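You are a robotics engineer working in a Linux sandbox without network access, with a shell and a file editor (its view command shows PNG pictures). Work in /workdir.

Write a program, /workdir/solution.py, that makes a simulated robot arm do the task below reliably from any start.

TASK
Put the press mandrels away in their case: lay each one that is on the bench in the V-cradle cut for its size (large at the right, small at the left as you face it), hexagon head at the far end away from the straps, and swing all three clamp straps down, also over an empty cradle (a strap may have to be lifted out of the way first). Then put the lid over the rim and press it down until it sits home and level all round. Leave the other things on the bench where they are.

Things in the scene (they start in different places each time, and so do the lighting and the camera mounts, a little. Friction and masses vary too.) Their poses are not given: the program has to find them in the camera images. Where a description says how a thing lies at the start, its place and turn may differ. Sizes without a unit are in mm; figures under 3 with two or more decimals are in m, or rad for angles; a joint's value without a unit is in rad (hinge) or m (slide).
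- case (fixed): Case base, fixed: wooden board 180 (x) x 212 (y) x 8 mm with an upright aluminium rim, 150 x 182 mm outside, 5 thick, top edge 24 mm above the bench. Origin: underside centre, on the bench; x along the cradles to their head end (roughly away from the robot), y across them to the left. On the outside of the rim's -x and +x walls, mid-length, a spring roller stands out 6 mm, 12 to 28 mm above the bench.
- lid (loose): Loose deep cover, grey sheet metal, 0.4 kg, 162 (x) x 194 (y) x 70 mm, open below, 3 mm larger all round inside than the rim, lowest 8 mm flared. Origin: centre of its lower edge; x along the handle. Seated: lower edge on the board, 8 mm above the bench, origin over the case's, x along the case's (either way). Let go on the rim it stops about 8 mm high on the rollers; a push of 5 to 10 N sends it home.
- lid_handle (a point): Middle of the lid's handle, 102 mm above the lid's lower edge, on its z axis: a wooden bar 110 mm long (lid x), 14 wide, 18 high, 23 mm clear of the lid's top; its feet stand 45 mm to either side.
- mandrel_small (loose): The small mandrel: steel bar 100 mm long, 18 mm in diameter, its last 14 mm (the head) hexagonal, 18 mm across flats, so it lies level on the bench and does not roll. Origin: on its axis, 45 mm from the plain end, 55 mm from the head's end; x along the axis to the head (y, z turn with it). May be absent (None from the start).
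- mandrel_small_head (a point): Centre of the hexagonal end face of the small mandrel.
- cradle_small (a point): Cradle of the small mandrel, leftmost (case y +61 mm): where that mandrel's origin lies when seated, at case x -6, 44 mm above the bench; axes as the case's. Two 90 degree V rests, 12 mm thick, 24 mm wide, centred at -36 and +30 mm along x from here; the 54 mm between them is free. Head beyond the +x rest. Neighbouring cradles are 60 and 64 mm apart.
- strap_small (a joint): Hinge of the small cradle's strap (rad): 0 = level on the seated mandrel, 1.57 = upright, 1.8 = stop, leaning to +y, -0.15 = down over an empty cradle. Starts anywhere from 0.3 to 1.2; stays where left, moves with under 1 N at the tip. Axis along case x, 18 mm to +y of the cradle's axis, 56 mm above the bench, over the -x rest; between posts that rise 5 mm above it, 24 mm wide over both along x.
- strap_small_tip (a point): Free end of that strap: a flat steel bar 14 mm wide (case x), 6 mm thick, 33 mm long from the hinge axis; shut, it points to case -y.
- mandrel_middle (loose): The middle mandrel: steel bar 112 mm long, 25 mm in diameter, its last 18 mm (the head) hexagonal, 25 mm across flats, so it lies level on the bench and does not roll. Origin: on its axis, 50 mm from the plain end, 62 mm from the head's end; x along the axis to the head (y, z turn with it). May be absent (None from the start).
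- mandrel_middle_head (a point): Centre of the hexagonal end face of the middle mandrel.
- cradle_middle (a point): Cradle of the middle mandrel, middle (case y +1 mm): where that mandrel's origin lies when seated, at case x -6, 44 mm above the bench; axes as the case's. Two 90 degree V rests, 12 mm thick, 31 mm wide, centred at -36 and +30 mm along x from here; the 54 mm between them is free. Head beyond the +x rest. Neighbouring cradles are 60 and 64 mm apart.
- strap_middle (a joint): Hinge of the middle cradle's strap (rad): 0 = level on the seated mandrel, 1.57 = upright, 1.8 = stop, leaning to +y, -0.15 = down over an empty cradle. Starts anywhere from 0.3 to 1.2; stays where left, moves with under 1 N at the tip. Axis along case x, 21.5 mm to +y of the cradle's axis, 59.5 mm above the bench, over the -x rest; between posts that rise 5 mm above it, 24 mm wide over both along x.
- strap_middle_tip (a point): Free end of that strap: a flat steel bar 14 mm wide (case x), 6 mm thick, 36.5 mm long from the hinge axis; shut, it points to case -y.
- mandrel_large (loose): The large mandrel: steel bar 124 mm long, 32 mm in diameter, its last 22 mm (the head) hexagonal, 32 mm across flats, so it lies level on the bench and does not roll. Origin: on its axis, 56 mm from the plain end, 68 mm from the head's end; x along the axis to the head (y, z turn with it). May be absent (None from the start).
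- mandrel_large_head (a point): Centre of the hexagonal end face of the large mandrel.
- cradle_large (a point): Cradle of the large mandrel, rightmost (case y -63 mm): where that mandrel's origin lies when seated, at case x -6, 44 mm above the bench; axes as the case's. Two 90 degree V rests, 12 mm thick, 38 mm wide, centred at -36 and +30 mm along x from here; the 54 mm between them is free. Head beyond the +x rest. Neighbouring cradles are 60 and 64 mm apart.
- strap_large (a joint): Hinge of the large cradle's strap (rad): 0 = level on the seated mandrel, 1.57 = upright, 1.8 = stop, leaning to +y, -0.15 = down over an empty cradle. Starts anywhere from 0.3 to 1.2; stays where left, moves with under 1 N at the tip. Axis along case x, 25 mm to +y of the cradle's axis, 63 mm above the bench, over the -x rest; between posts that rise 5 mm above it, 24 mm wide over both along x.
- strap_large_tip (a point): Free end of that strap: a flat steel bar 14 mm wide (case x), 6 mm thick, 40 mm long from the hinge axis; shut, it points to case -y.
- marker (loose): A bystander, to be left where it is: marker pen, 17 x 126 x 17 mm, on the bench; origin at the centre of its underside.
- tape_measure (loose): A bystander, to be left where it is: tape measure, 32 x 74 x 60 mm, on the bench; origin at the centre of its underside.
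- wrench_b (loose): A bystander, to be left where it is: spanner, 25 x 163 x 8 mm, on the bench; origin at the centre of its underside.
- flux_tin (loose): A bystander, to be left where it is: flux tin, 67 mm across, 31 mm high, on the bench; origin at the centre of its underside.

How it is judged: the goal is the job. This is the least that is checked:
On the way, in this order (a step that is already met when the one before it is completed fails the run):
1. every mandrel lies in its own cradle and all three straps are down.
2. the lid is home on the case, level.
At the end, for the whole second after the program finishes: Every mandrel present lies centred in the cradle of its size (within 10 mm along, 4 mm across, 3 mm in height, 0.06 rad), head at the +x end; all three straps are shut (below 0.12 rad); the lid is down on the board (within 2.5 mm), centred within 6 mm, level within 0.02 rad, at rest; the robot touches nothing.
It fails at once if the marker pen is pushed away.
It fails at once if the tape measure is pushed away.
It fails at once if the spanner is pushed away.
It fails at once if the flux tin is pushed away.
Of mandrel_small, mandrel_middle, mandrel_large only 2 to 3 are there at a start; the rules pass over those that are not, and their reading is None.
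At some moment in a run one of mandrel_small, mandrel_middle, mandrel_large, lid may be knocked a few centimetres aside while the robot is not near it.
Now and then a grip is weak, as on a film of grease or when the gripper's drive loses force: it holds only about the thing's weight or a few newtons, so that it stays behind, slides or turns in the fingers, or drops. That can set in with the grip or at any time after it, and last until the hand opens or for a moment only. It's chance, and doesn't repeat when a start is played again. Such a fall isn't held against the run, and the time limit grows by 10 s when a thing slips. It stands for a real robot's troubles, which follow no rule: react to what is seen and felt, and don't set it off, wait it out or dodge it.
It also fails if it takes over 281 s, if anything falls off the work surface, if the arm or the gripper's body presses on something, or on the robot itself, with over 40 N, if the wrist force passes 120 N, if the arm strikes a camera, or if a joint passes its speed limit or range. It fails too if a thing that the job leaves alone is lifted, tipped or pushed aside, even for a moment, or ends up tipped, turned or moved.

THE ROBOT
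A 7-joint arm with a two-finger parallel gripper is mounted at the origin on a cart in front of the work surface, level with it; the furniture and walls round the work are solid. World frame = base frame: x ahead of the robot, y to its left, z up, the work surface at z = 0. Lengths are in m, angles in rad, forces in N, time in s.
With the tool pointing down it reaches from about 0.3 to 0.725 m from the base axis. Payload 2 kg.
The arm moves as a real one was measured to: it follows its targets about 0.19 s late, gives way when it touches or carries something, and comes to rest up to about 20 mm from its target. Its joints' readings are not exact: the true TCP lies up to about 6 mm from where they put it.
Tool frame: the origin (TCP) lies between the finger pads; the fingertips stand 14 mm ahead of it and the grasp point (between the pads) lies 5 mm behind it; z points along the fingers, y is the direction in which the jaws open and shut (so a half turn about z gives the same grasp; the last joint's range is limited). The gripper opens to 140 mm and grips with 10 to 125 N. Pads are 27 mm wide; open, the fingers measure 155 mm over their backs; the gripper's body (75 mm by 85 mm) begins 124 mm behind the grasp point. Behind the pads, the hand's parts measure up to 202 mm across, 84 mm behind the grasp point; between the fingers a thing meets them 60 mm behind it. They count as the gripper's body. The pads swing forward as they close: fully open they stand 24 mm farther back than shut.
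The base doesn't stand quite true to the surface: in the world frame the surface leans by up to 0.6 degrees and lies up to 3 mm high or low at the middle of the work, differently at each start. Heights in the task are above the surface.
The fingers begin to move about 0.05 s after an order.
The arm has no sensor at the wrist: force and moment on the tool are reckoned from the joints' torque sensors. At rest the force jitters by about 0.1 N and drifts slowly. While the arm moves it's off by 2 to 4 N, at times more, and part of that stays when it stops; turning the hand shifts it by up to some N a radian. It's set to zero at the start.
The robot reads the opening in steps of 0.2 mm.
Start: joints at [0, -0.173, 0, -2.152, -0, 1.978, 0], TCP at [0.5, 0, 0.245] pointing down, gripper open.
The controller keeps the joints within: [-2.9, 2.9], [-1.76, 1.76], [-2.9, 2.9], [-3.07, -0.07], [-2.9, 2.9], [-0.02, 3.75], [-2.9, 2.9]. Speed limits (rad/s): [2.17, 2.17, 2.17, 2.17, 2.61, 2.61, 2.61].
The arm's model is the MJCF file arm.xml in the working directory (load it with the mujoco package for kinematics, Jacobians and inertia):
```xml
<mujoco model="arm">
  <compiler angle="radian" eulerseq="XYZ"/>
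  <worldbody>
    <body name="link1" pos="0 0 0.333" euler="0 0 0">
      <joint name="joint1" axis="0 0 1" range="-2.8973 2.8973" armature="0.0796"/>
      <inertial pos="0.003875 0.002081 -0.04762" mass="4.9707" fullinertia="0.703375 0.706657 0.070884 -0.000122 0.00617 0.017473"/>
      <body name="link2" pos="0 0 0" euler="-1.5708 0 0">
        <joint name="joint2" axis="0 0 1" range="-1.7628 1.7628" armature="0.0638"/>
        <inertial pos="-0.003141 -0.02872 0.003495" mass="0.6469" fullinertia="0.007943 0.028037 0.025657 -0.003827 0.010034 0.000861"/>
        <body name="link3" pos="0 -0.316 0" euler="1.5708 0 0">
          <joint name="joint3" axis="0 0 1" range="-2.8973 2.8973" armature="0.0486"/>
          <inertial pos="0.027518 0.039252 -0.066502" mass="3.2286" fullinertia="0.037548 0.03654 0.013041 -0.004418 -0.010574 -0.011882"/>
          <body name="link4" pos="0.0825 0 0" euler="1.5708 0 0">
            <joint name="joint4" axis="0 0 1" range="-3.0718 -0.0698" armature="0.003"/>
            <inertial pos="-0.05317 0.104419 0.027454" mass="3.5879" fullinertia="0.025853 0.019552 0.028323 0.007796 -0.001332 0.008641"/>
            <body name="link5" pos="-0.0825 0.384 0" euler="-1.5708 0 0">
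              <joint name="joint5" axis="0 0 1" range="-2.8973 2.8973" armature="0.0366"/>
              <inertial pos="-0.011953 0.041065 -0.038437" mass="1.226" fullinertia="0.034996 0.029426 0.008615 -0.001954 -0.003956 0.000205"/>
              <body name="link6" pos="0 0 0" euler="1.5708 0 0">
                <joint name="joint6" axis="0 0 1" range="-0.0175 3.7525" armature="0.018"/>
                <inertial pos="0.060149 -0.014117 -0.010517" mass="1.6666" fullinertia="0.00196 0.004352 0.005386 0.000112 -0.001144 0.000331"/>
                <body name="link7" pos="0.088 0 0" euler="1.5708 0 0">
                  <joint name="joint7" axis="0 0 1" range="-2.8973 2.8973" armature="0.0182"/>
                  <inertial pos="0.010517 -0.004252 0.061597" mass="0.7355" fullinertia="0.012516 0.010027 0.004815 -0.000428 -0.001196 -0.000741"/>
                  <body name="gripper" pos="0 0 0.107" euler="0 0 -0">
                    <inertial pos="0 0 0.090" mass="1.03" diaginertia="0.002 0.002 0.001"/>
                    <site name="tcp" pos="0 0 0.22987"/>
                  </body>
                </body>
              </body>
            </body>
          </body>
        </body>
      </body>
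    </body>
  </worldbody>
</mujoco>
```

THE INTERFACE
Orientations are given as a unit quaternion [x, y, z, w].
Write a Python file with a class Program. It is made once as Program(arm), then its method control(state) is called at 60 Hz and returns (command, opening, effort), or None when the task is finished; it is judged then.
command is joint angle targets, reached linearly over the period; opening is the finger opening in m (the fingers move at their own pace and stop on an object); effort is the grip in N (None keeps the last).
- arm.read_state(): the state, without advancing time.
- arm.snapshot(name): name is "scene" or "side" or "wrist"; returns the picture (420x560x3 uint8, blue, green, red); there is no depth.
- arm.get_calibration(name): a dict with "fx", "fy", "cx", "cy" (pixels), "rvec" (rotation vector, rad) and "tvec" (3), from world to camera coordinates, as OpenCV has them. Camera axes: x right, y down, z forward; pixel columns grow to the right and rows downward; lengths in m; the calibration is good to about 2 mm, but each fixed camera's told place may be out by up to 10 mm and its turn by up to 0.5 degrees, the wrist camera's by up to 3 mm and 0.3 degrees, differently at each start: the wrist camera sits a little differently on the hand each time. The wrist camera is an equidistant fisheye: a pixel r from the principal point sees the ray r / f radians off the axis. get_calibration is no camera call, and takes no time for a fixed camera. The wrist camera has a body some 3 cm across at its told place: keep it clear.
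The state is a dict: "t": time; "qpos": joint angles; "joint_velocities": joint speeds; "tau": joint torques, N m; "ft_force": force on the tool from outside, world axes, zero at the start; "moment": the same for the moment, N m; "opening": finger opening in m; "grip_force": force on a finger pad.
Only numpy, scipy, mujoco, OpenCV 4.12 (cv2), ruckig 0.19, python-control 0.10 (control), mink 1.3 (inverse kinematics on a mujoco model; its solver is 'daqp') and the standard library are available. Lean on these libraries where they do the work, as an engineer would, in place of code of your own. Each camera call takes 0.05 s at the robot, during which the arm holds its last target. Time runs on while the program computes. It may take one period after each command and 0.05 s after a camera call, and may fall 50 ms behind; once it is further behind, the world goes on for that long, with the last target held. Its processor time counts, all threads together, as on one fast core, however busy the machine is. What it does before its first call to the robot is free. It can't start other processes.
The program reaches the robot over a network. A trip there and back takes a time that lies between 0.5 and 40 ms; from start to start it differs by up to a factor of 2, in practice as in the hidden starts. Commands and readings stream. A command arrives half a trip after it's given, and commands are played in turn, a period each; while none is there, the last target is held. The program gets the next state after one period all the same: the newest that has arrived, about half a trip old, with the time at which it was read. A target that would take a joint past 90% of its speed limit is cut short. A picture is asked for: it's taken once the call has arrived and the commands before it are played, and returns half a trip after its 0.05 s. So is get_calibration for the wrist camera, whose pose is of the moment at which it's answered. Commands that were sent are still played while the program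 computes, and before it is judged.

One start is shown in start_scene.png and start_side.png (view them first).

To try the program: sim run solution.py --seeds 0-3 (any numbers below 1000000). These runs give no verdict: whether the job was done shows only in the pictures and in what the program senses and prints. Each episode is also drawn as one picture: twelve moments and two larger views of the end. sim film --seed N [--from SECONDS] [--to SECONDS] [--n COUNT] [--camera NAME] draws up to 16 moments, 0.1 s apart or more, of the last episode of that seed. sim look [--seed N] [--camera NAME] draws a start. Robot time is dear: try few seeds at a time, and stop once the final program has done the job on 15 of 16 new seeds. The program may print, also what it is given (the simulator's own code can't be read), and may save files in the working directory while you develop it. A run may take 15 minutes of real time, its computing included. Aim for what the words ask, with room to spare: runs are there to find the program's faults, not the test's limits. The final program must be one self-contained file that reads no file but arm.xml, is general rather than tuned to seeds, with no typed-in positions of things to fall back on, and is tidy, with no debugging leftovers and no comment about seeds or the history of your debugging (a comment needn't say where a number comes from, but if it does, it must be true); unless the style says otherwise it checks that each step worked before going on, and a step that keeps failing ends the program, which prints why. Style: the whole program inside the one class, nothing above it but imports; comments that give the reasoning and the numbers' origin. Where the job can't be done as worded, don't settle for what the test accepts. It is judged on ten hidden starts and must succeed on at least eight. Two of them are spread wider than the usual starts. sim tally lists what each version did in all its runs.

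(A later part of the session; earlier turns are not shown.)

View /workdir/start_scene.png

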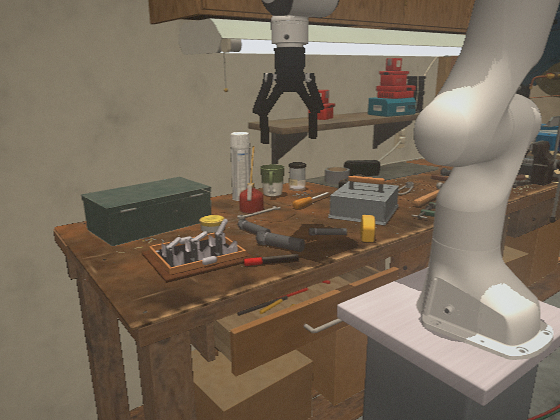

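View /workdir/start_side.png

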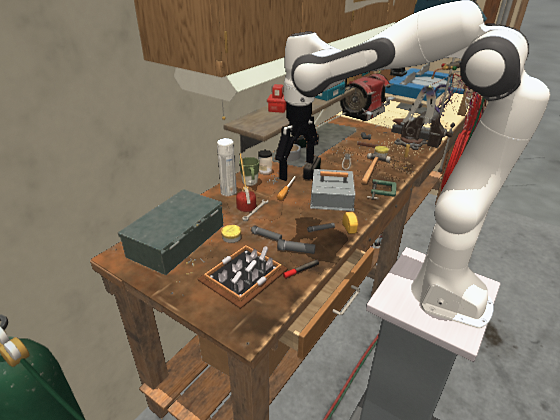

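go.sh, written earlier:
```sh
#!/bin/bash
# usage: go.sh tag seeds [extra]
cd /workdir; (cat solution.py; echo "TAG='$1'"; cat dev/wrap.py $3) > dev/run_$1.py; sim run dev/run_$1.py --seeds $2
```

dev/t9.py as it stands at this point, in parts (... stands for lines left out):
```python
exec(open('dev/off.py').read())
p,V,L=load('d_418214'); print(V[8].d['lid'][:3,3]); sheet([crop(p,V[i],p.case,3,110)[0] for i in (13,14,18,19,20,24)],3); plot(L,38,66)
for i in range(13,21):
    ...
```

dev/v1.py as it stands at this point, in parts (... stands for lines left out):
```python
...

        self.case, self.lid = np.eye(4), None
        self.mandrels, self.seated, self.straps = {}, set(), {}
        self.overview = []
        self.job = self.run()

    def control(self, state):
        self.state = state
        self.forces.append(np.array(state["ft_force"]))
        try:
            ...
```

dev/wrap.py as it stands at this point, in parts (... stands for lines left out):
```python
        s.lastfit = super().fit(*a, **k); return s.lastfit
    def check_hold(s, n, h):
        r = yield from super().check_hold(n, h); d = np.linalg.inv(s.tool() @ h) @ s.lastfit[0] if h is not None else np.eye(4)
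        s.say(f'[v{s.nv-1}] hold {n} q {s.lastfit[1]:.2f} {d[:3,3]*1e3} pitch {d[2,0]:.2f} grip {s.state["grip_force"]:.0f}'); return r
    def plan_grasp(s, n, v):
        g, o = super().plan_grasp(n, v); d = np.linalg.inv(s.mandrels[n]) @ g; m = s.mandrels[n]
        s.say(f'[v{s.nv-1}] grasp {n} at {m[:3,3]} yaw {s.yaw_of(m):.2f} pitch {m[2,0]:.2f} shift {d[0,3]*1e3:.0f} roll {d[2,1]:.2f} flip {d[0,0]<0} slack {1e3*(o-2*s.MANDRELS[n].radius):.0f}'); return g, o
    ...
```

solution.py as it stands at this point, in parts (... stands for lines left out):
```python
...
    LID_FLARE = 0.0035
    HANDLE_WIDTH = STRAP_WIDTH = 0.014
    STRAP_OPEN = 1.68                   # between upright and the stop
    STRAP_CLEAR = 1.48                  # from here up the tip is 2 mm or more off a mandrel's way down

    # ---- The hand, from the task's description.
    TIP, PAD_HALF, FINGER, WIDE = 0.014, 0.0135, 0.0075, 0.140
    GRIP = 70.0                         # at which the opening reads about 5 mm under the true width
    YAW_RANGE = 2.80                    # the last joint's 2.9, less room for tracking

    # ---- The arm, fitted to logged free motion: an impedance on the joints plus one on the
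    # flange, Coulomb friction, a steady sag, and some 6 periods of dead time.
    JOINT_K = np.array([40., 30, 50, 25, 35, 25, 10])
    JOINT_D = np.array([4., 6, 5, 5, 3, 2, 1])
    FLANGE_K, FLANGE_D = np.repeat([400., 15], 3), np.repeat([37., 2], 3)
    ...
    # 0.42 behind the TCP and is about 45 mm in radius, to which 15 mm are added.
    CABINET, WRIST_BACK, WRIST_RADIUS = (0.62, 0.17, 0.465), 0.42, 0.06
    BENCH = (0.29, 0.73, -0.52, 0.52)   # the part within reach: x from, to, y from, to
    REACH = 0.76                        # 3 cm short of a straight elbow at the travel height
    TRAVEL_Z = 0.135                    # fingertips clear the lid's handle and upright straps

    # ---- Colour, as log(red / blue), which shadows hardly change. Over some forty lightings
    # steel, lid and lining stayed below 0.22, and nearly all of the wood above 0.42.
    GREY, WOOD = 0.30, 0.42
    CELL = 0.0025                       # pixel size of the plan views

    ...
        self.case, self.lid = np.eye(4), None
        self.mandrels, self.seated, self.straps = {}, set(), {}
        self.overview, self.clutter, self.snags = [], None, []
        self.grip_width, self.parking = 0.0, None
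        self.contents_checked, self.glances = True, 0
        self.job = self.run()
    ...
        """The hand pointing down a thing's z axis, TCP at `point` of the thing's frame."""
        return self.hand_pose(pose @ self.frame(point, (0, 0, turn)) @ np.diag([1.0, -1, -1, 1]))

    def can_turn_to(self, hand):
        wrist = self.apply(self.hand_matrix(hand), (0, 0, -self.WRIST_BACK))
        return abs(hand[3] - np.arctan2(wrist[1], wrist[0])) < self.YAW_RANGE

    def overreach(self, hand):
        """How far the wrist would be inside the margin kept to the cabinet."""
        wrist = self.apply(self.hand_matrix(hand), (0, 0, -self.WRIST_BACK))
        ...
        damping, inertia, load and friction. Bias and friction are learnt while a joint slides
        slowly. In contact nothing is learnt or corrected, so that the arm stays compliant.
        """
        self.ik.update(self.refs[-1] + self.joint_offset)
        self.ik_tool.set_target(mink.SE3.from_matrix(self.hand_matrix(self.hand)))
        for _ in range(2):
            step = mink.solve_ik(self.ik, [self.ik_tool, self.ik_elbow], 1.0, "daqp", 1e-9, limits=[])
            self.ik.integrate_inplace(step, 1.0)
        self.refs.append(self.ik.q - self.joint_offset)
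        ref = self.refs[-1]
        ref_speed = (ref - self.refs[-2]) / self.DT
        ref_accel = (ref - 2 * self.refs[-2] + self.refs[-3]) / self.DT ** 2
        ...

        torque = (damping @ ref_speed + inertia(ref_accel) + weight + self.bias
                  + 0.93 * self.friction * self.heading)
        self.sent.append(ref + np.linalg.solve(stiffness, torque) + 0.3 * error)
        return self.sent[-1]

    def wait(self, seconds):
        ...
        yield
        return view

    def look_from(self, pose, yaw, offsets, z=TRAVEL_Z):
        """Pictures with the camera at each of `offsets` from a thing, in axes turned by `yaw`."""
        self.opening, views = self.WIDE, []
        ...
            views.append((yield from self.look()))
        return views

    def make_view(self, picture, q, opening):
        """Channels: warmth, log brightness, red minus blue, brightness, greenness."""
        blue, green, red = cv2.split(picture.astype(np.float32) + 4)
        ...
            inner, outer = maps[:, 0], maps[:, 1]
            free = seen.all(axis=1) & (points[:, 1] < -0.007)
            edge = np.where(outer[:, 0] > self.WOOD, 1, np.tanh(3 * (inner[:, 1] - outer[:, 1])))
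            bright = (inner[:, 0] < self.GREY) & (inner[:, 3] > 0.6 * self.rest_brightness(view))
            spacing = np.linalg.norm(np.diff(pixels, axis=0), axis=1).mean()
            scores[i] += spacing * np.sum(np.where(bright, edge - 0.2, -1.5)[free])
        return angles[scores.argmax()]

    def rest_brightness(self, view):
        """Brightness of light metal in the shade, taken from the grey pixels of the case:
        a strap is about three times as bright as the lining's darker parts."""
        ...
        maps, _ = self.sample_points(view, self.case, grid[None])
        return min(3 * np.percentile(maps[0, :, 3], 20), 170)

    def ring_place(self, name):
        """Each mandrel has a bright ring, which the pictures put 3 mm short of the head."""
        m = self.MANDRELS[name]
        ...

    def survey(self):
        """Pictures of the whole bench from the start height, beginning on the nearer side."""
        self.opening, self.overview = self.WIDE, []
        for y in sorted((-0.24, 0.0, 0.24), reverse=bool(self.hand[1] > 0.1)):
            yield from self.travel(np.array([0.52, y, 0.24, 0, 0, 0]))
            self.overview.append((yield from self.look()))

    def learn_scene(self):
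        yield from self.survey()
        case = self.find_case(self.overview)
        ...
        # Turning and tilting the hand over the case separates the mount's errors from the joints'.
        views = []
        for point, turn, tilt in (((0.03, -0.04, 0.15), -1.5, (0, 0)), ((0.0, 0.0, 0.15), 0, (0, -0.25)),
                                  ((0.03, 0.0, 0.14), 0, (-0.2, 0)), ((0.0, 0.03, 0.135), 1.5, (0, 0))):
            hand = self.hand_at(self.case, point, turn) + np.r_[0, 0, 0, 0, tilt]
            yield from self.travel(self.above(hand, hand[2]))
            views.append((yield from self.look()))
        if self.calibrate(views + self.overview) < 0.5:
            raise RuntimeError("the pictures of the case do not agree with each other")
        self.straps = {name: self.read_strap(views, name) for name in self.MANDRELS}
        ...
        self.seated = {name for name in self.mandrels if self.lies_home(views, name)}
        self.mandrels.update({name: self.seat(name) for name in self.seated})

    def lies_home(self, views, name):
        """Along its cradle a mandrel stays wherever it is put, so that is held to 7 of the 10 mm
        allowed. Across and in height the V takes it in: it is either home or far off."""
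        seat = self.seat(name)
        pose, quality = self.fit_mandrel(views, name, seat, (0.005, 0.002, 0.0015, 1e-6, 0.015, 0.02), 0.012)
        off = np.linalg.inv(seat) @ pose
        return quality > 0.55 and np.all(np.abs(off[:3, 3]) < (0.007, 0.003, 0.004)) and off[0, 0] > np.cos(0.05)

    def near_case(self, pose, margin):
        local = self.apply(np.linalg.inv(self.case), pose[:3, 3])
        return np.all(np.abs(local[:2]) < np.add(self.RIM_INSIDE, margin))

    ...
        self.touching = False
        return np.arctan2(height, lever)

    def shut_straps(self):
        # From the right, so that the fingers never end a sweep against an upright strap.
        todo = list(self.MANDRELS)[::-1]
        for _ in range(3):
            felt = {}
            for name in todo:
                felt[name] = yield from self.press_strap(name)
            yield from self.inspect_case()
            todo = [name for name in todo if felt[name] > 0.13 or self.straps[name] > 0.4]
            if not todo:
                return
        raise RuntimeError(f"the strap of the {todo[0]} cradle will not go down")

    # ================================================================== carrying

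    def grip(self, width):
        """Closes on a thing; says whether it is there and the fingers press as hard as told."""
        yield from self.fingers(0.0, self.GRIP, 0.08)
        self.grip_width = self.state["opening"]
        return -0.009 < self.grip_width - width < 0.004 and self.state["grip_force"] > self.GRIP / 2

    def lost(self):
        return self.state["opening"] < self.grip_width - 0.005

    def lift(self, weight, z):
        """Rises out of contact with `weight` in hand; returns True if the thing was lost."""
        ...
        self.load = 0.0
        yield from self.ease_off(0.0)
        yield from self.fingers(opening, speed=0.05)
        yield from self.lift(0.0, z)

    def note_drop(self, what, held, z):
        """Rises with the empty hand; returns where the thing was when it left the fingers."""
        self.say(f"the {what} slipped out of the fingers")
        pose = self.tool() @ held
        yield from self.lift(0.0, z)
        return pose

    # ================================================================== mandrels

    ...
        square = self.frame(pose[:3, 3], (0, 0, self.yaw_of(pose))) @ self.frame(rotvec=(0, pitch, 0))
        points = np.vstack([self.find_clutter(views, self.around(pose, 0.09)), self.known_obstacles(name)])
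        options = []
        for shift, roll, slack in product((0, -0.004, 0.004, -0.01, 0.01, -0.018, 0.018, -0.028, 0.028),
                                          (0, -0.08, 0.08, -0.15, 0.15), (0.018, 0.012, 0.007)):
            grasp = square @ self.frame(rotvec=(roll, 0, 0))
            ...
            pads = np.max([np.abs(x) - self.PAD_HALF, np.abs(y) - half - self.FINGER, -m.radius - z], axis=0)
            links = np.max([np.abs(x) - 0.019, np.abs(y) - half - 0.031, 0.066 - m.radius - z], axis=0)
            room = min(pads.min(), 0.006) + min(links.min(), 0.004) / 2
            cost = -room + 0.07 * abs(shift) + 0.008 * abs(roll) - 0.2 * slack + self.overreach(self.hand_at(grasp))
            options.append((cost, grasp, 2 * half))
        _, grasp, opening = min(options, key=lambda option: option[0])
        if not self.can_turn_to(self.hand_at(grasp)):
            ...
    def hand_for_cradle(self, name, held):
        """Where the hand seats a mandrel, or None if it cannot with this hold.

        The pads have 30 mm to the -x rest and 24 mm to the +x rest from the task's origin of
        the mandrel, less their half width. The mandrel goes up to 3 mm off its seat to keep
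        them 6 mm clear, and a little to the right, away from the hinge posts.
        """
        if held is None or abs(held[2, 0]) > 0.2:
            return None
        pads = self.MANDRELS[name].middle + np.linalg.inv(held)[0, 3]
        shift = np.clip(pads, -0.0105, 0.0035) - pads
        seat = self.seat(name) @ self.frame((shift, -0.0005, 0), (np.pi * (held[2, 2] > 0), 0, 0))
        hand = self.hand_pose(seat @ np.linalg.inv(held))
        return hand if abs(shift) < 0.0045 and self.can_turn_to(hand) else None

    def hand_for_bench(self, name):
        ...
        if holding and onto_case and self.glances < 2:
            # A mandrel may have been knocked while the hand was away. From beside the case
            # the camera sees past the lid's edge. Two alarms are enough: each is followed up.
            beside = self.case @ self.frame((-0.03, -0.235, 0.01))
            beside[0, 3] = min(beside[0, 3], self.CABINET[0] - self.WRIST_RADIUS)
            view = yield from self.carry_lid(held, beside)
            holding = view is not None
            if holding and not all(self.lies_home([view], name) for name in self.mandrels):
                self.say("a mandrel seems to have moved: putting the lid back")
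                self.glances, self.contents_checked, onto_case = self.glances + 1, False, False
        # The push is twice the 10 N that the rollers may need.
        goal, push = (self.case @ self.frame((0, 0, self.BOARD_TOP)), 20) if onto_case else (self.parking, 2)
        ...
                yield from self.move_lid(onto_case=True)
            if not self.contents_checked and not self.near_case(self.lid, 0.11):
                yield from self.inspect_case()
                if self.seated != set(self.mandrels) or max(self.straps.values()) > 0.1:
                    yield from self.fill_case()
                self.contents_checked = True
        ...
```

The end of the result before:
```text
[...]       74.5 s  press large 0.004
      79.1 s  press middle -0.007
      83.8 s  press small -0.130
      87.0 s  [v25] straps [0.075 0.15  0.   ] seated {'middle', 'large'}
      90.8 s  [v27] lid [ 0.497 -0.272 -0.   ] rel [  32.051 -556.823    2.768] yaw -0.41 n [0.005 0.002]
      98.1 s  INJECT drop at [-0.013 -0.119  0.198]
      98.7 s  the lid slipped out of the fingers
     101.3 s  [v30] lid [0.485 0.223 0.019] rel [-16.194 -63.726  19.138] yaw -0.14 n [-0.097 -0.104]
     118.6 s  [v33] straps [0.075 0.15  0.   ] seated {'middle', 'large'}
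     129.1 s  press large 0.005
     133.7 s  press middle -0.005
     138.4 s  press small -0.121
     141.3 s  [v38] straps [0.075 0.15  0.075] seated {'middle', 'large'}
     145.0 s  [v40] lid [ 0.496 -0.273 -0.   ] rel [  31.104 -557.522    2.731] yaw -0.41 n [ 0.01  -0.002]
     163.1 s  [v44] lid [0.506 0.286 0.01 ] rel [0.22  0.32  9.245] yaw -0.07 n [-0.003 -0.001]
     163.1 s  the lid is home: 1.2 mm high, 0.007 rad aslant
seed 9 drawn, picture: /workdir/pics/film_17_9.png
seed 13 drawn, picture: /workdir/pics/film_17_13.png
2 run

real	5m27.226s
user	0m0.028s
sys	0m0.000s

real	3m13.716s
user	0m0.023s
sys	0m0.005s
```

```bash
cd /workdir; cat > dev/t11.py <<'EOF'
exec(open('dev/off.py').read())
p,V,L=load('g_484227'); plot(L,35,56)
I=[]
for tag,i in (('g_484227',64),('g_129175',54),('h_342688',28),('h_548660',41),('f_877852',46),('e_723706',28),('e_146637',31)):
    p,V,L=load(tag); print(tag,np.array([p.read_strap(V[i:i+1],n) for n in p.MANDRELS])); I.append(V[i].pic)
sheet(I[:6],3)
EOF
python dev/t11.py
```

View /workdir/w.png

View /workdir/s.png

```text
g_484227 [0.075 0.075 0.075]
g_129175 [0.075 0.075 0.075]
h_342688 [0.    0.075 0.075]
h_548660 [0.    0.075 0.075]
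f_877852 [0.075 0.075 0.075]
e_723706 [0.075 0.    0.15 ]
e_146637 [0.    0.    0.075]
```

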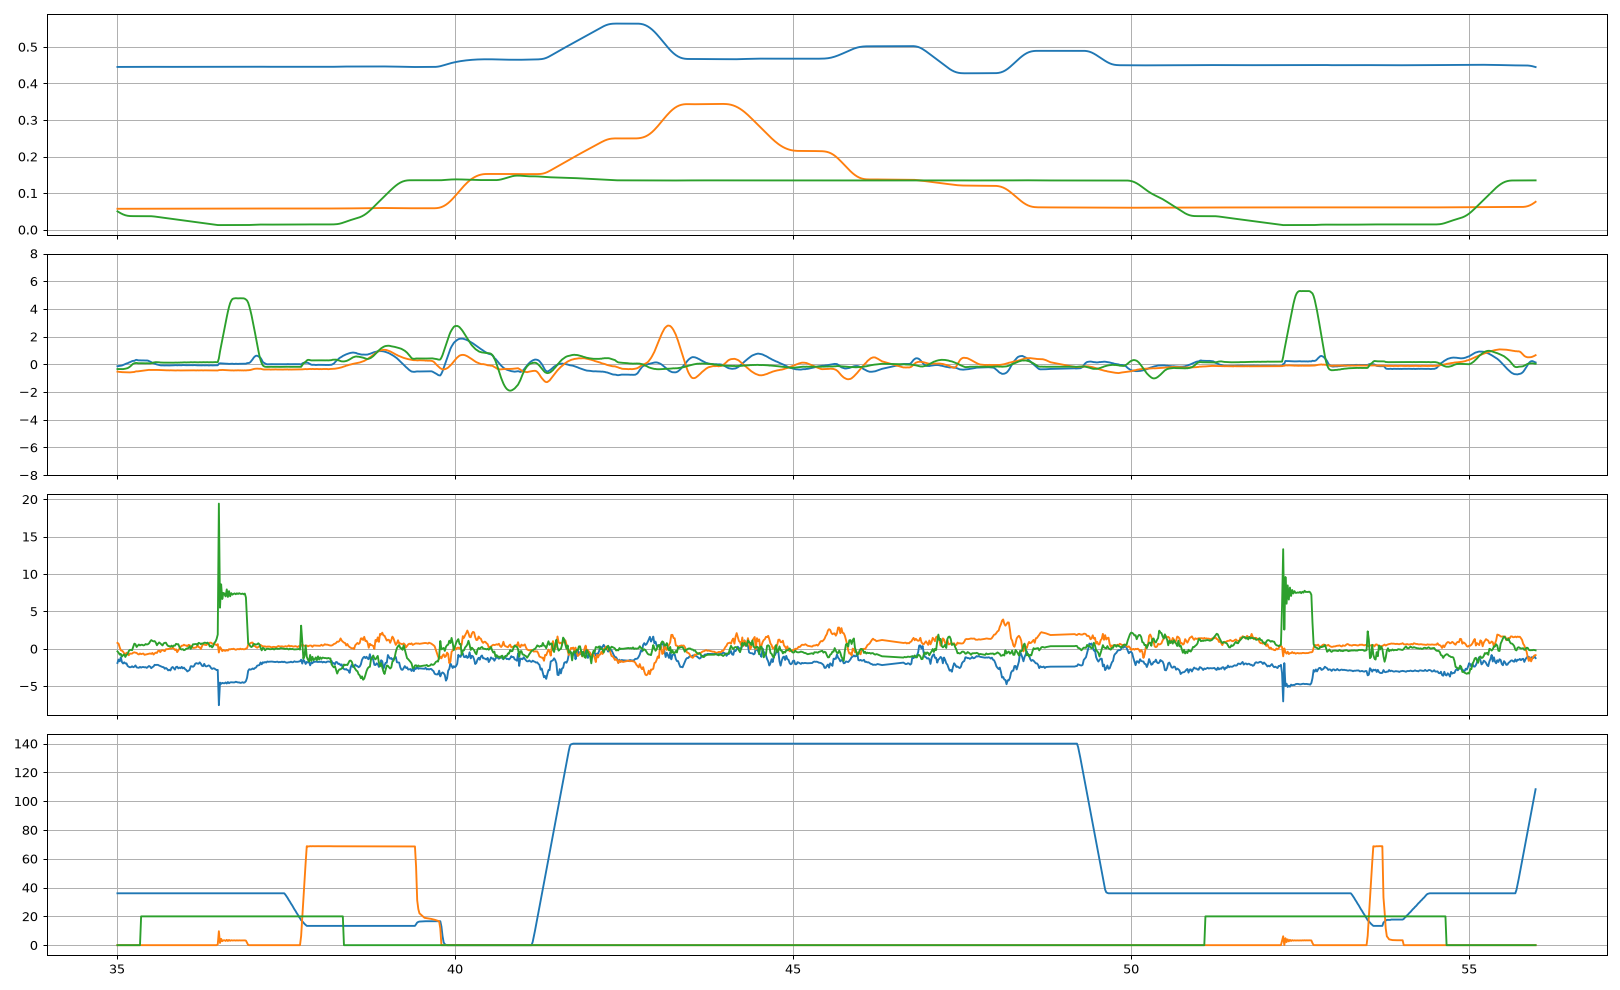

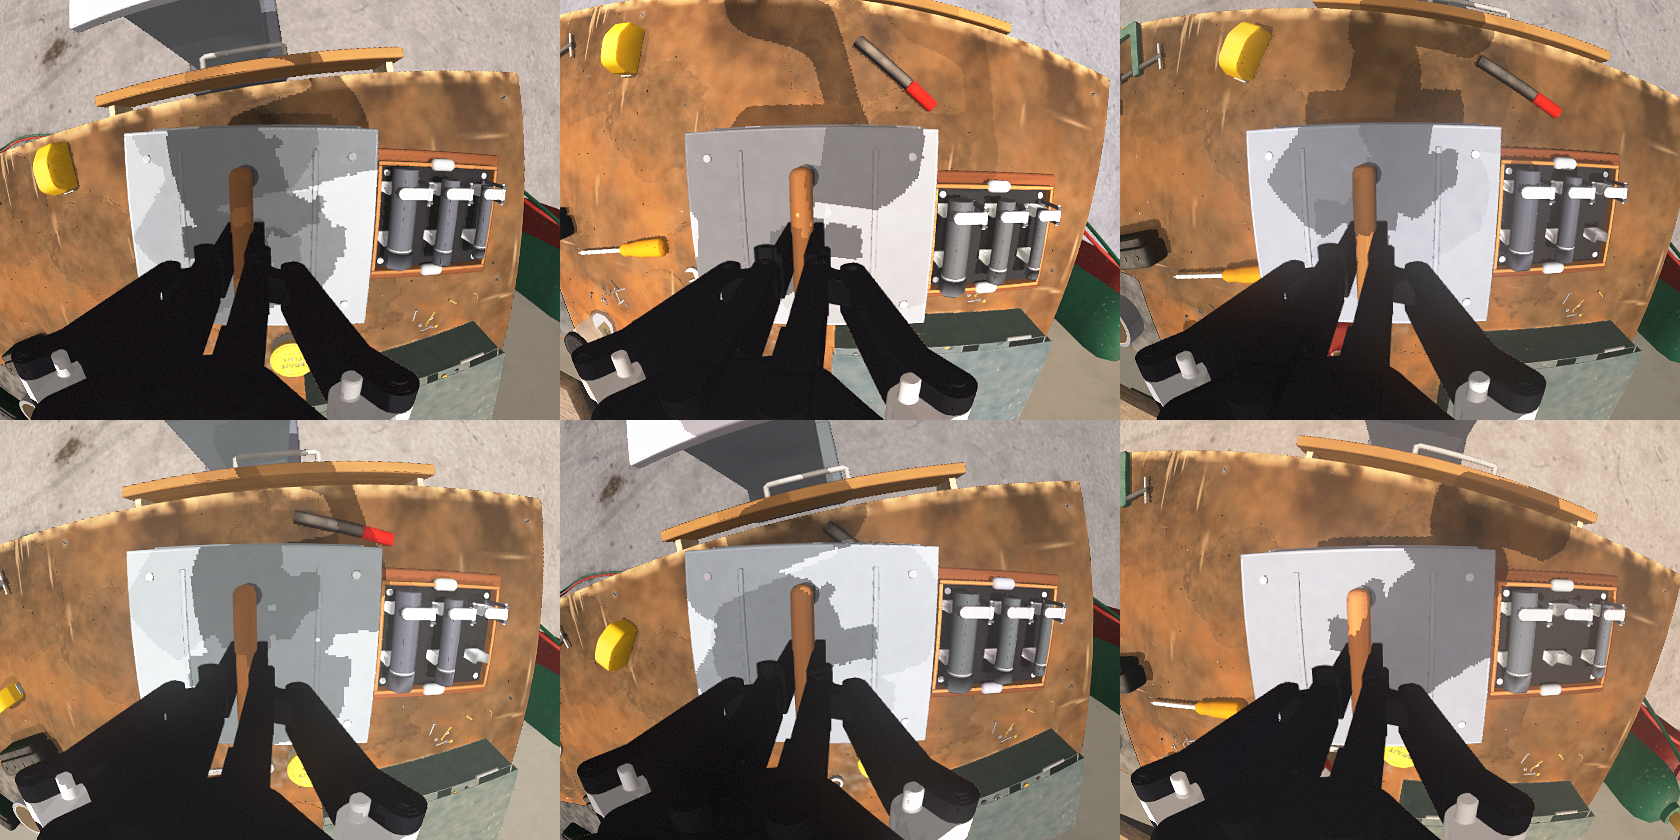

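```bash
cd /workdir; python - <<'EOF'
s=open('solution.py').read()
def between(a,b,new):
    global s
    i=s.index(a); j=s.index(b,i) if b else len(s); s=s[:i]+new+s[j:]
def rep(a,b):
    global s
    assert s.count(a)==1,(a,s.count(a))
    s=s.replace(a,b)
between("    YAW_RANGE = 2.80","\n\n    # ---- The arm","    LAST_JOINT = 2.81                   # its range of 2.9, less room for tracking errors")
between("    REACH = 0.76","\n\n    # ---- Colour","""    REACH, EASY_REACH = 0.78, 0.72      # the elbow is straight at 0.79 at the travel height
    TRAVEL_Z = 0.14                     # fingertips clear the lid's handle and upright straps""")
rep("""    STRAP_CLEAR = 1.48 ""","""    STRAP_SEEN_DOWN = 0.25              # shut straps read up to 0.15 in the pictures
    STRAP_CLEAR = 1.48 """)
between("    def can_turn_to(","    def overreach(",'''    def inverse(self, hand, q, steps):
        """Joint readings that put the hand at a pose, starting from `q`, with the elbow upright."""
        self.ik.update(q + self.joint_offset)
        self.ik_tool.set_target(mink.SE3.from_matrix(self.hand_matrix(hand)))
        for _ in range(steps):
            step = mink.solve_ik(self.ik, [self.ik_tool, self.ik_elbow], 1.0, "daqp", 1e-9, limits=[])
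            self.ik.integrate_inplace(step, 1.0)
        return self.ik.q - self.joint_offset

    def can_turn_to(self, hand):
        bearing = np.arctan2(hand[1], hand[0])
        pointing_down = np.array([bearing, 0.2, 0, -2.2, 0, 2.4, bearing - hand[3]])
        return abs(self.inverse(hand, pointing_down, 8)[6]) < self.LAST_JOINT

''')
between("        self.ik.update(self.refs[-1] + self.joint_offset)","        ref = self.refs[-1]","        self.refs.append(self.inverse(self.hand, self.refs[-1], 2))\n")
rep("""        self.sent.append(ref + np.linalg.solve(stiffness, torque) + 0.3 * error)
""","""        target = ref + np.linalg.solve(stiffness, torque) + 0.3 * error
        self.sent.append(np.clip(target, *(self.model.jnt_range + (0.01, -0.01)).T))
""")
between("    def look_from(","    def make_view(",'''    def look_with(self, hand):
        """A picture from as near to a pose of the hand as is comfortable: within easy reach,
        short of the tall things at the back of the bench, and off the last joint's stops."""
        x, y = np.clip(hand[0], 0.34, 0.62), hand[1]
        x, y = np.multiply((x, y), min(1, self.EASY_REACH / np.hypot(x, y)))
        bearing, limit = np.arctan2(y, x), self.LAST_JOINT - 0.1
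        yaw = bearing + np.clip(self.wrap(hand[3] - bearing), -limit, limit)
        self.opening = self.WIDE
        yield from self.travel(self.above(np.r_[x, y, hand[2], yaw, hand[4:]], hand[2]))
        return (yield from self.look())

    def look_from(self, pose, yaw, offsets, z=TRAVEL_Z):
        """Pictures with the camera at each of `offsets` from a thing, in axes turned by `yaw`."""
        turned, views = self.frame(pose[:3, 3], (0, 0, yaw)), []
        for dx, dy in offsets:
            x, y, _ = self.apply(turned, (dx - self.mount[0, 3], dy + self.mount[1, 3], 0))
            views.append((yield from self.look_with([x, y, z, yaw, 0, 0])))
        return views

''')
between("        self.opening, self.overview = self.WIDE, []","    def learn_scene(",'''        self.overview = []
        for y in sorted((-0.24, 0.0, 0.24), reverse=bool(self.hand[1] > 0.1)):
            self.overview.append((yield from self.look_with([0.52, y, 0.24, 0, 0, 0])))

''')
rep("""            hand = self.hand_at(self.case, point, turn) + np.r_[0, 0, 0, 0, tilt]
            yield from self.travel(self.above(hand, hand[2]))
            views.append((yield from self.look()))
""","""            views.append((yield from self.look_with(np.r_[self.hand_at(self.case, point, turn)[:4], tilt])))
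""")
rep("((0.0, 0.03, 0.135), 1.5","((0.0, 0.03, 0.14), 1.5")
between("    def lies_home(","    def near_case(",'''    def lies_home(self, views, name):
        """Across and in height the V takes a mandrel in: it is either home or far off. Along the
        cradle it stays wherever it is put. Of the 10 mm allowed there it gets 6, and 8.5 once
        accepted, so that a borderline reading cannot send the work back and forth."""
        seat, along = self.seat(name), 0.0085 if name in self.seated else 0.006
        pose, quality = self.fit_mandrel(views, name, seat, (0.005, 0.002, 0.0015, 1e-6, 0.015, 0.02), 0.012)
        off = np.linalg.inv(seat) @ pose
        return quality > 0.5 and np.all(np.abs(off[:3, 3]) < (along, 0.003, 0.004)) and off[0, 0] > np.cos(0.05)

''')
between("    def shut_straps(","    # ================================================================== carrying",'''    def shut_straps(self):
        # From the right, so that the fingers never end a sweep against an upright strap.
        todo, excess = list(self.MANDRELS)[::-1], {}
        for _ in range(3):
            for name in todo:
                excess[name] = (yield from self.press_strap(name)) - (0.0 if name in self.seated else -0.15)
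            yield from self.inspect_case()
            # The case's height is known to about 2 mm, or 0.1 rad here. That error is common
            # to the three straps, so each is held to the one that went down furthest.
            limit = np.clip(min(excess.values()), -0.1, 0.1) + 0.1
            todo = [name for name in excess if excess[name] > limit or self.straps[name] > self.STRAP_SEEN_DOWN]
            if not todo or self.seated != set(self.mandrels):
                return
        raise RuntimeError(f"the strap of the {todo[0]} cradle will not go down")

''')
rep("-0.009 < self.grip_width - width < 0.004","-0.009 < self.grip_width - width < 0.001")
rep("""        self.grip_width = self.state["opening"]
""","""        self.grip_width, self.last_hold = self.state["opening"], self.tool()
""")
rep("""        return self.state["opening"] < self.grip_width - 0.005
""","""        \"\"\"Whether the fingers have closed on air. Until then, remembers where the hand is.\"\"\"
        if self.state["opening"] < self.grip_width - 0.005:
            return True
        self.last_hold = self.tool()
        return False
""")
rep("""        pose = self.tool() @ held
        yield from self.lift(0.0, z)
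        return pose
""","""        yield from self.lift(0.0, z)
        return self.last_hold @ held
""")
rep("self.grip_width, self.parking = 0.0, None","self.grip_width, self.last_hold, self.parking = 0.0, None, None")
rep("(0, -0.004, 0.004, -0.01, 0.01, -0.018, 0.018, -0.028, 0.028)","(0, -0.004, 0.003, -0.01, 0.01, -0.018, 0.018, -0.028, 0.028)")
rep("""            cost = -room + 0.07 * abs(shift) + 0.008 * abs(roll) - 0.2 * slack + self.overreach(self.hand_at(grasp))
""","""            # Costs are in m of room. A hold that does not fit between the rests means a regrasp.
            cost = (0.07 * abs(shift) + 0.002 * (not -0.02 < shift < 0.005) + 0.008 * abs(roll) - 0.2 * slack
                    + self.overreach(self.hand_at(grasp)) - room)
""")
between("        The pads have 30 mm to the -x rest","        if held is None or abs",'''        The rests begin 30 mm behind the task's origin of the seat and 24 mm ahead of it. The
        mandrel goes up to 3 mm off its seat to keep the pads 6 mm from both (4 mm will do),
        and a little to the right, away from the hinge posts.
        """
''')
rep("shift = np.clip(pads, -0.0105, 0.0035) - pads","shift = np.clip(np.clip(pads, -0.0105, 0.0045) - pads, -0.003, 0.003)")
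rep("if abs(shift) < 0.0045 and self.can_turn_to(hand)","if -0.0125 < pads + shift < 0.0065 and self.can_turn_to(hand)")
rep("(-0.03, -0.235, 0.01)","(-0.03, -0.245, 0.01)")
rep("""            if holding and not all(self.lies_home([view], name) for name in self.mandrels):
                self.say("a mandrel seems to have moved: putting the lid back")
""","""            if holding and not (all(self.lies_home([view], name) for name in self.mandrels) and all(
                    self.read_strap([view], name) < self.STRAP_SEEN_DOWN for name in self.MANDRELS)):
                self.say("something in the case seems to have moved: putting the lid back")
""")
rep("max(self.straps.values()) > 0.1:","max(self.straps.values()) > self.STRAP_SEEN_DOWN:")
between("    def rest_brightness(","    def ring_place(",'''    def strap_brightness(self, view):
        """What a strap in the shade looks like: about three times the lining's darker parts."""
        grid = self.box(np.linspace(-0.06, 0.06, 13), np.linspace(-0.075, 0.075, 16), [self.FLOOR_TOP])
        maps, _ = self.sample_points(view, self.case, grid[None])
        return min(3 * np.percentile(maps[0, :, 3], 20), 170)

''')
rep("self.rest_brightness(view)","self.strap_brightness(view)")
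open('solution.py','w').write(s)
s=open('dev/wrap.py').read()
s=s.replace("""        s.say(f'[v{s.nv-1}] hold {n}""","""        if s.lastfit[1] < .75 or abs(d[0,3]) > .0025: s.say(f'[v{s.nv-1}] hold {n}""").replace("""]:.0f}'); return r
    def plan""","""]:.0f}')
        return r
    def plan""")
open('dev/wrap.py','w').write(s)
EOF
grep -n YAW_RANGE solution.py; time dev/go.sh i 20,24,30,33
```

```text
seed 20: ran (130.0 s, 2.81 s of it while the program computed)
  peaks (forces smoothed over 0.04 s; joint_speed as a share of its limit): {'wrist_N': 29.08, 'joint_speed': 0.71}
  printed:
    tag i_490359
      11.9 s  cal 0.79 case [ 0.447  0.289 -0.001] yaw 0.01 n [-0.004  0.003] dq [-0.     0.915  0.495 -3.834 13.146 -4.355 27.325]
      11.9 s  mandrels on the bench: small, middle, large
      30.1 s  [v8] straps [1.8 1.8 1.8] seated set()
      33.6 s  [v10] grasp small at [ 0.421 -0.197  0.009] yaw 1.74 pitch -0.02 shift -0 roll 0.00 flip False slack 18
      50.0 s  [v14] straps [1.8 1.8 1.8] seated {'small'}
      50.0 s  the small mandrel is in its cradle
      53.7 s  [v16] grasp middle at [ 0.538 -0.048  0.012] yaw 2.68 pitch -0.02 shift 0 roll -0.00 flip False slack 18
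      70.8 s  [v20] straps [1.8 1.8 1.8] seated {'middle', 'small'}
      70.8 s  the middle mandrel is in its cradle
      73.5 s  [v22] grasp large at [0.442 0.057 0.015] yaw 0.88 pitch -0.01 shift -0 roll 0.00 flip False slack 18
      89.7 s  [v26] straps [1.8 1.8 1.8] seated {'middle', 'small', 'large'}
      89.7 s  the large mandrel is in its cradle
      93.9 s  press large -0.037
      98.6 s  press middle -0.053
     103.2 s  press small -0.068
     106.1 s  [v28] straps [-0.075  0.    -0.075] seated {'middle', 'small', 'large'}
     110.1 s  [v30] lid [ 0.518 -0.376  0.002] rel [  64.179 -665.88     1.513] yaw 0.39 n [-0.008  0.004]
     128.6 s  [v34] lid [0.448 0.29  0.006] rel [0.84  0.063 7.041] yaw 0.01 n [-0.011  0.008]
     128.6 s  the lid is home: -1.0 mm high, 0.009 rad aslant
seed 24: ran (130.17 s, 2.71 s of it while the program computed)
  peaks (forces smoothed over 0.04 s; joint_speed as a share of its limit): {'wrist_N': 27.47, 'joint_speed': 0.69}
  printed:
    tag i_739333
      11.9 s  cal 0.78 case [0.574 0.345 0.001] yaw 0.00 n [-0.003 -0.011] dq [-0.     3.688  3.661 -2.877 11.562 -2.487 29.954]
      11.9 s  mandrels on the bench: small, large, middle
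      30.1 s  [v8] straps [1.8 1.8 1.8] seated set()
      33.3 s  [v10] grasp small at [0.609 0.033 0.007] yaw 1.74 pitch 0.01 shift 0 roll 0.00 flip False slack 18
      49.3 s  [v14] straps [1.8 1.8 1.8] seated {'small'}
      49.3 s  the small mandrel is in its cradle
      53.0 s  [v16] grasp middle at [0.53  0.033 0.011] yaw 2.12 pitch -0.00 shift -0 roll 0.01 flip False slack 18
      69.1 s  [v20] straps [1.8 1.8 1.8] seated {'small', 'middle'}
      69.1 s  the middle mandrel is in its cradle
      72.5 s  [v22] grasp large at [ 0.479 -0.081  0.013] yaw 0.70 pitch -0.01 shift 0 roll -0.01 flip False slack 18
      88.8 s  [v26] straps [1.8 1.8 1.8] seated {'large', 'small', 'middle'}
      88.8 s  the large mandrel is in its cradle
      93.2 s  press large -0.002
      98.1 s  press middle -0.014
     103.0 s  press small -0.025
     105.9 s  [v28] straps [ 0.075 -0.075  0.   ] seated {'large', 'small', 'middle'}
     110.1 s  [v30] lid [ 0.53  -0.345 -0.004] rel [ -46.72  -689.844    2.066] yaw -0.33 n [-0.006 -0.012]
     117.2 s     home? small True q 0.73 [-0.257  0.671 -0.213] [-0.004 -0.002]
     117.2 s     home? middle True q 0.73 [-1.393  1.136 -1.41 ] [-0.003  0.003]
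     128.7 s  [v34] lid [0.574 0.345 0.01 ] rel [0.402 0.097 8.218] yaw 0.00 n [-0.011 -0.01 ]
     128.7 s  the lid is home: 0.2 mm high, 0.008 rad aslant
seed 30: ran (127.87 s, 2.72 s of it while the program computed)
  peaks (forces smoothed over 0.04 s; joint_speed as a share of its limit): {'wrist_N': 27.48, 'joint_speed': 0.62}
  printed:
    tag i_389829
      12.3 s  cal 0.79 case [ 0.582  0.364 -0.002] yaw 0.04 n [-0.004  0.   ] dq [ 0.     2.686  2.111  0.136 12.321 -5.404 29.178]
      12.3 s  mandrels on the bench: small, large, middle
      30.1 s  [v8] straps [1.8 1.8 1.8] seated set()
      33.2 s  [v10] grasp small at [0.504 0.07  0.008] yaw -1.16 pitch 0.00 shift 0 roll -0.00 flip False slack 18
      42.6 s  [v12] hold small q 0.73 [ 0.742 -0.092  0.229] pitch -0.00 grip 69
      48.9 s  [v14] straps [1.8 1.8 1.8] seated {'small'}
      48.9 s  the small mandrel is in its cradle
      52.1 s  [v16] grasp middle at [ 0.476 -0.111  0.012] yaw 0.71 pitch -0.01 shift -0 roll 0.00 flip False slack 18
      62.3 s  [v18] hold middle q 0.80 [ 2.97  -0.106  0.301] pitch -0.01 grip 69
      68.4 s  [v20] straps [1.8 1.8 1.8] seated {'small', 'middle'}
      68.4 s  the middle mandrel is in its cradle
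      71.2 s  [v22] grasp large at [0.545 0.163 0.015] yaw -0.98 pitch -0.02 shift 0 roll -0.00 flip False slack 18
      87.2 s  [v26] straps [1.8 1.8 1.8] seated {'small', 'middle', 'large'}
      87.2 s  the large mandrel is in its cradle
      91.3 s  press large -0.013
      96.2 s  press middle -0.034
     101.2 s  press small -0.050
     104.0 s  [v28] straps [0.15  0.225 0.   ] seated {'small', 'middle', 'large'}
     108.1 s  [v30] lid [ 0.526 -0.292  0.002] rel [ -85.2   -652.658    3.906] yaw -0.16 n [-0.004  0.003]
     126.4 s  [v34] lid [0.582 0.363 0.007] rel [-0.265 -0.868  9.019] yaw 0.04 n [-0.007  0.008]
     126.4 s  the lid is home: 1.0 mm high, 0.008 rad aslant
seed 33: ran (147.83 s, 3.25 s of it while the program computed)
  peaks (forces smoothed over 0.04 s; joint_speed as a share of its limit): {'wrist_N': 27.25, 'joint_speed': 0.61}
  printed:
    tag i_814345
      12.0 s  cal 0.78 case [ 0.536  0.347 -0.001] yaw -0.12 n [ 0.004 -0.002] dq [-0.     0.801  2.267 -0.449 11.486 -6.442 23.932]
      12.0 s  mandrels on the bench: middle, small, large
      29.9 s  [v8] straps [1.8   1.8   1.725] seated set()
      32.4 s  [v10] grasp small at [0.501 0.163 0.009] yaw 0.70 pitch -0.01 shift -0 roll -0.00 flip False slack 18
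      41.3 s  [v12] hold small q 0.70 [ 0.163 -0.035  0.245] pitch -0.00 grip 69
      48.1 s  [v14] straps [1.8   1.8   1.725] seated {'small'}
      48.1 s  the small mandrel is in its cradle
      52.4 s  [v16] grasp middle at [ 0.493 -0.19   0.013] yaw -2.96 pitch -0.00 shift 0 roll 0.00 flip False slack 18
      57.8 s  no firm hold on the middle mandrel
      61.6 s  [v18] grasp middle at [ 0.493 -0.19   0.013] yaw -2.96 pitch -0.00 shift 0 roll 0.00 flip False slack 18
      78.8 s  [v22] straps [1.8   1.8   1.725] seated {'middle', 'small'}
      78.8 s  the middle mandrel is in its cradle
      82.2 s  [v24] grasp large at [ 0.459 -0.065  0.017] yaw -0.09 pitch -0.03 shift 0 roll -0.00 flip False slack 18
      98.9 s  [v28] straps [1.8   1.8   1.725] seated {'middle', 'small', 'large'}
      98.9 s  the large mandrel is in its cradle
     103.3 s  press large -0.026
     107.9 s  press middle -0.035
     112.9 s  press small -0.052
     115.8 s  [v30] straps [0.15 0.15 0.  ] seated {'middle', 'small', 'large'}
     120.0 s  [v32] lid [ 0.531 -0.359  0.002] rel [  82.184 -700.659    3.912] yaw 0.03 n [0.007 0.001]
     124.7 s  the lid slipped out of the fingers
     127.6 s  [v34] lid [ 0.531 -0.359  0.002] rel [  82.551 -700.968    3.856] yaw 0.03 n [0.004 0.001]
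     146.4 s  [v38] lid [0.535 0.347 0.008] rel [-0.208  0.146  9.004] yaw -0.12 n [0.006 0.004]
     146.4 s  the lid is home: 1.0 mm high, 0.006 rad aslant
seed 20 drawn, picture: /workdir/pics/film_21_20.png
seed 24 drawn, picture: /workdir/pics/film_21_24.png
seed 30 drawn, picture: /workdir/pics/film_21_30.png
seed 33 drawn, picture: /workdir/pics/film_21_33.png
4 run

real	3m50.876s
user	0m0.025s
sys	0m0.007s
```

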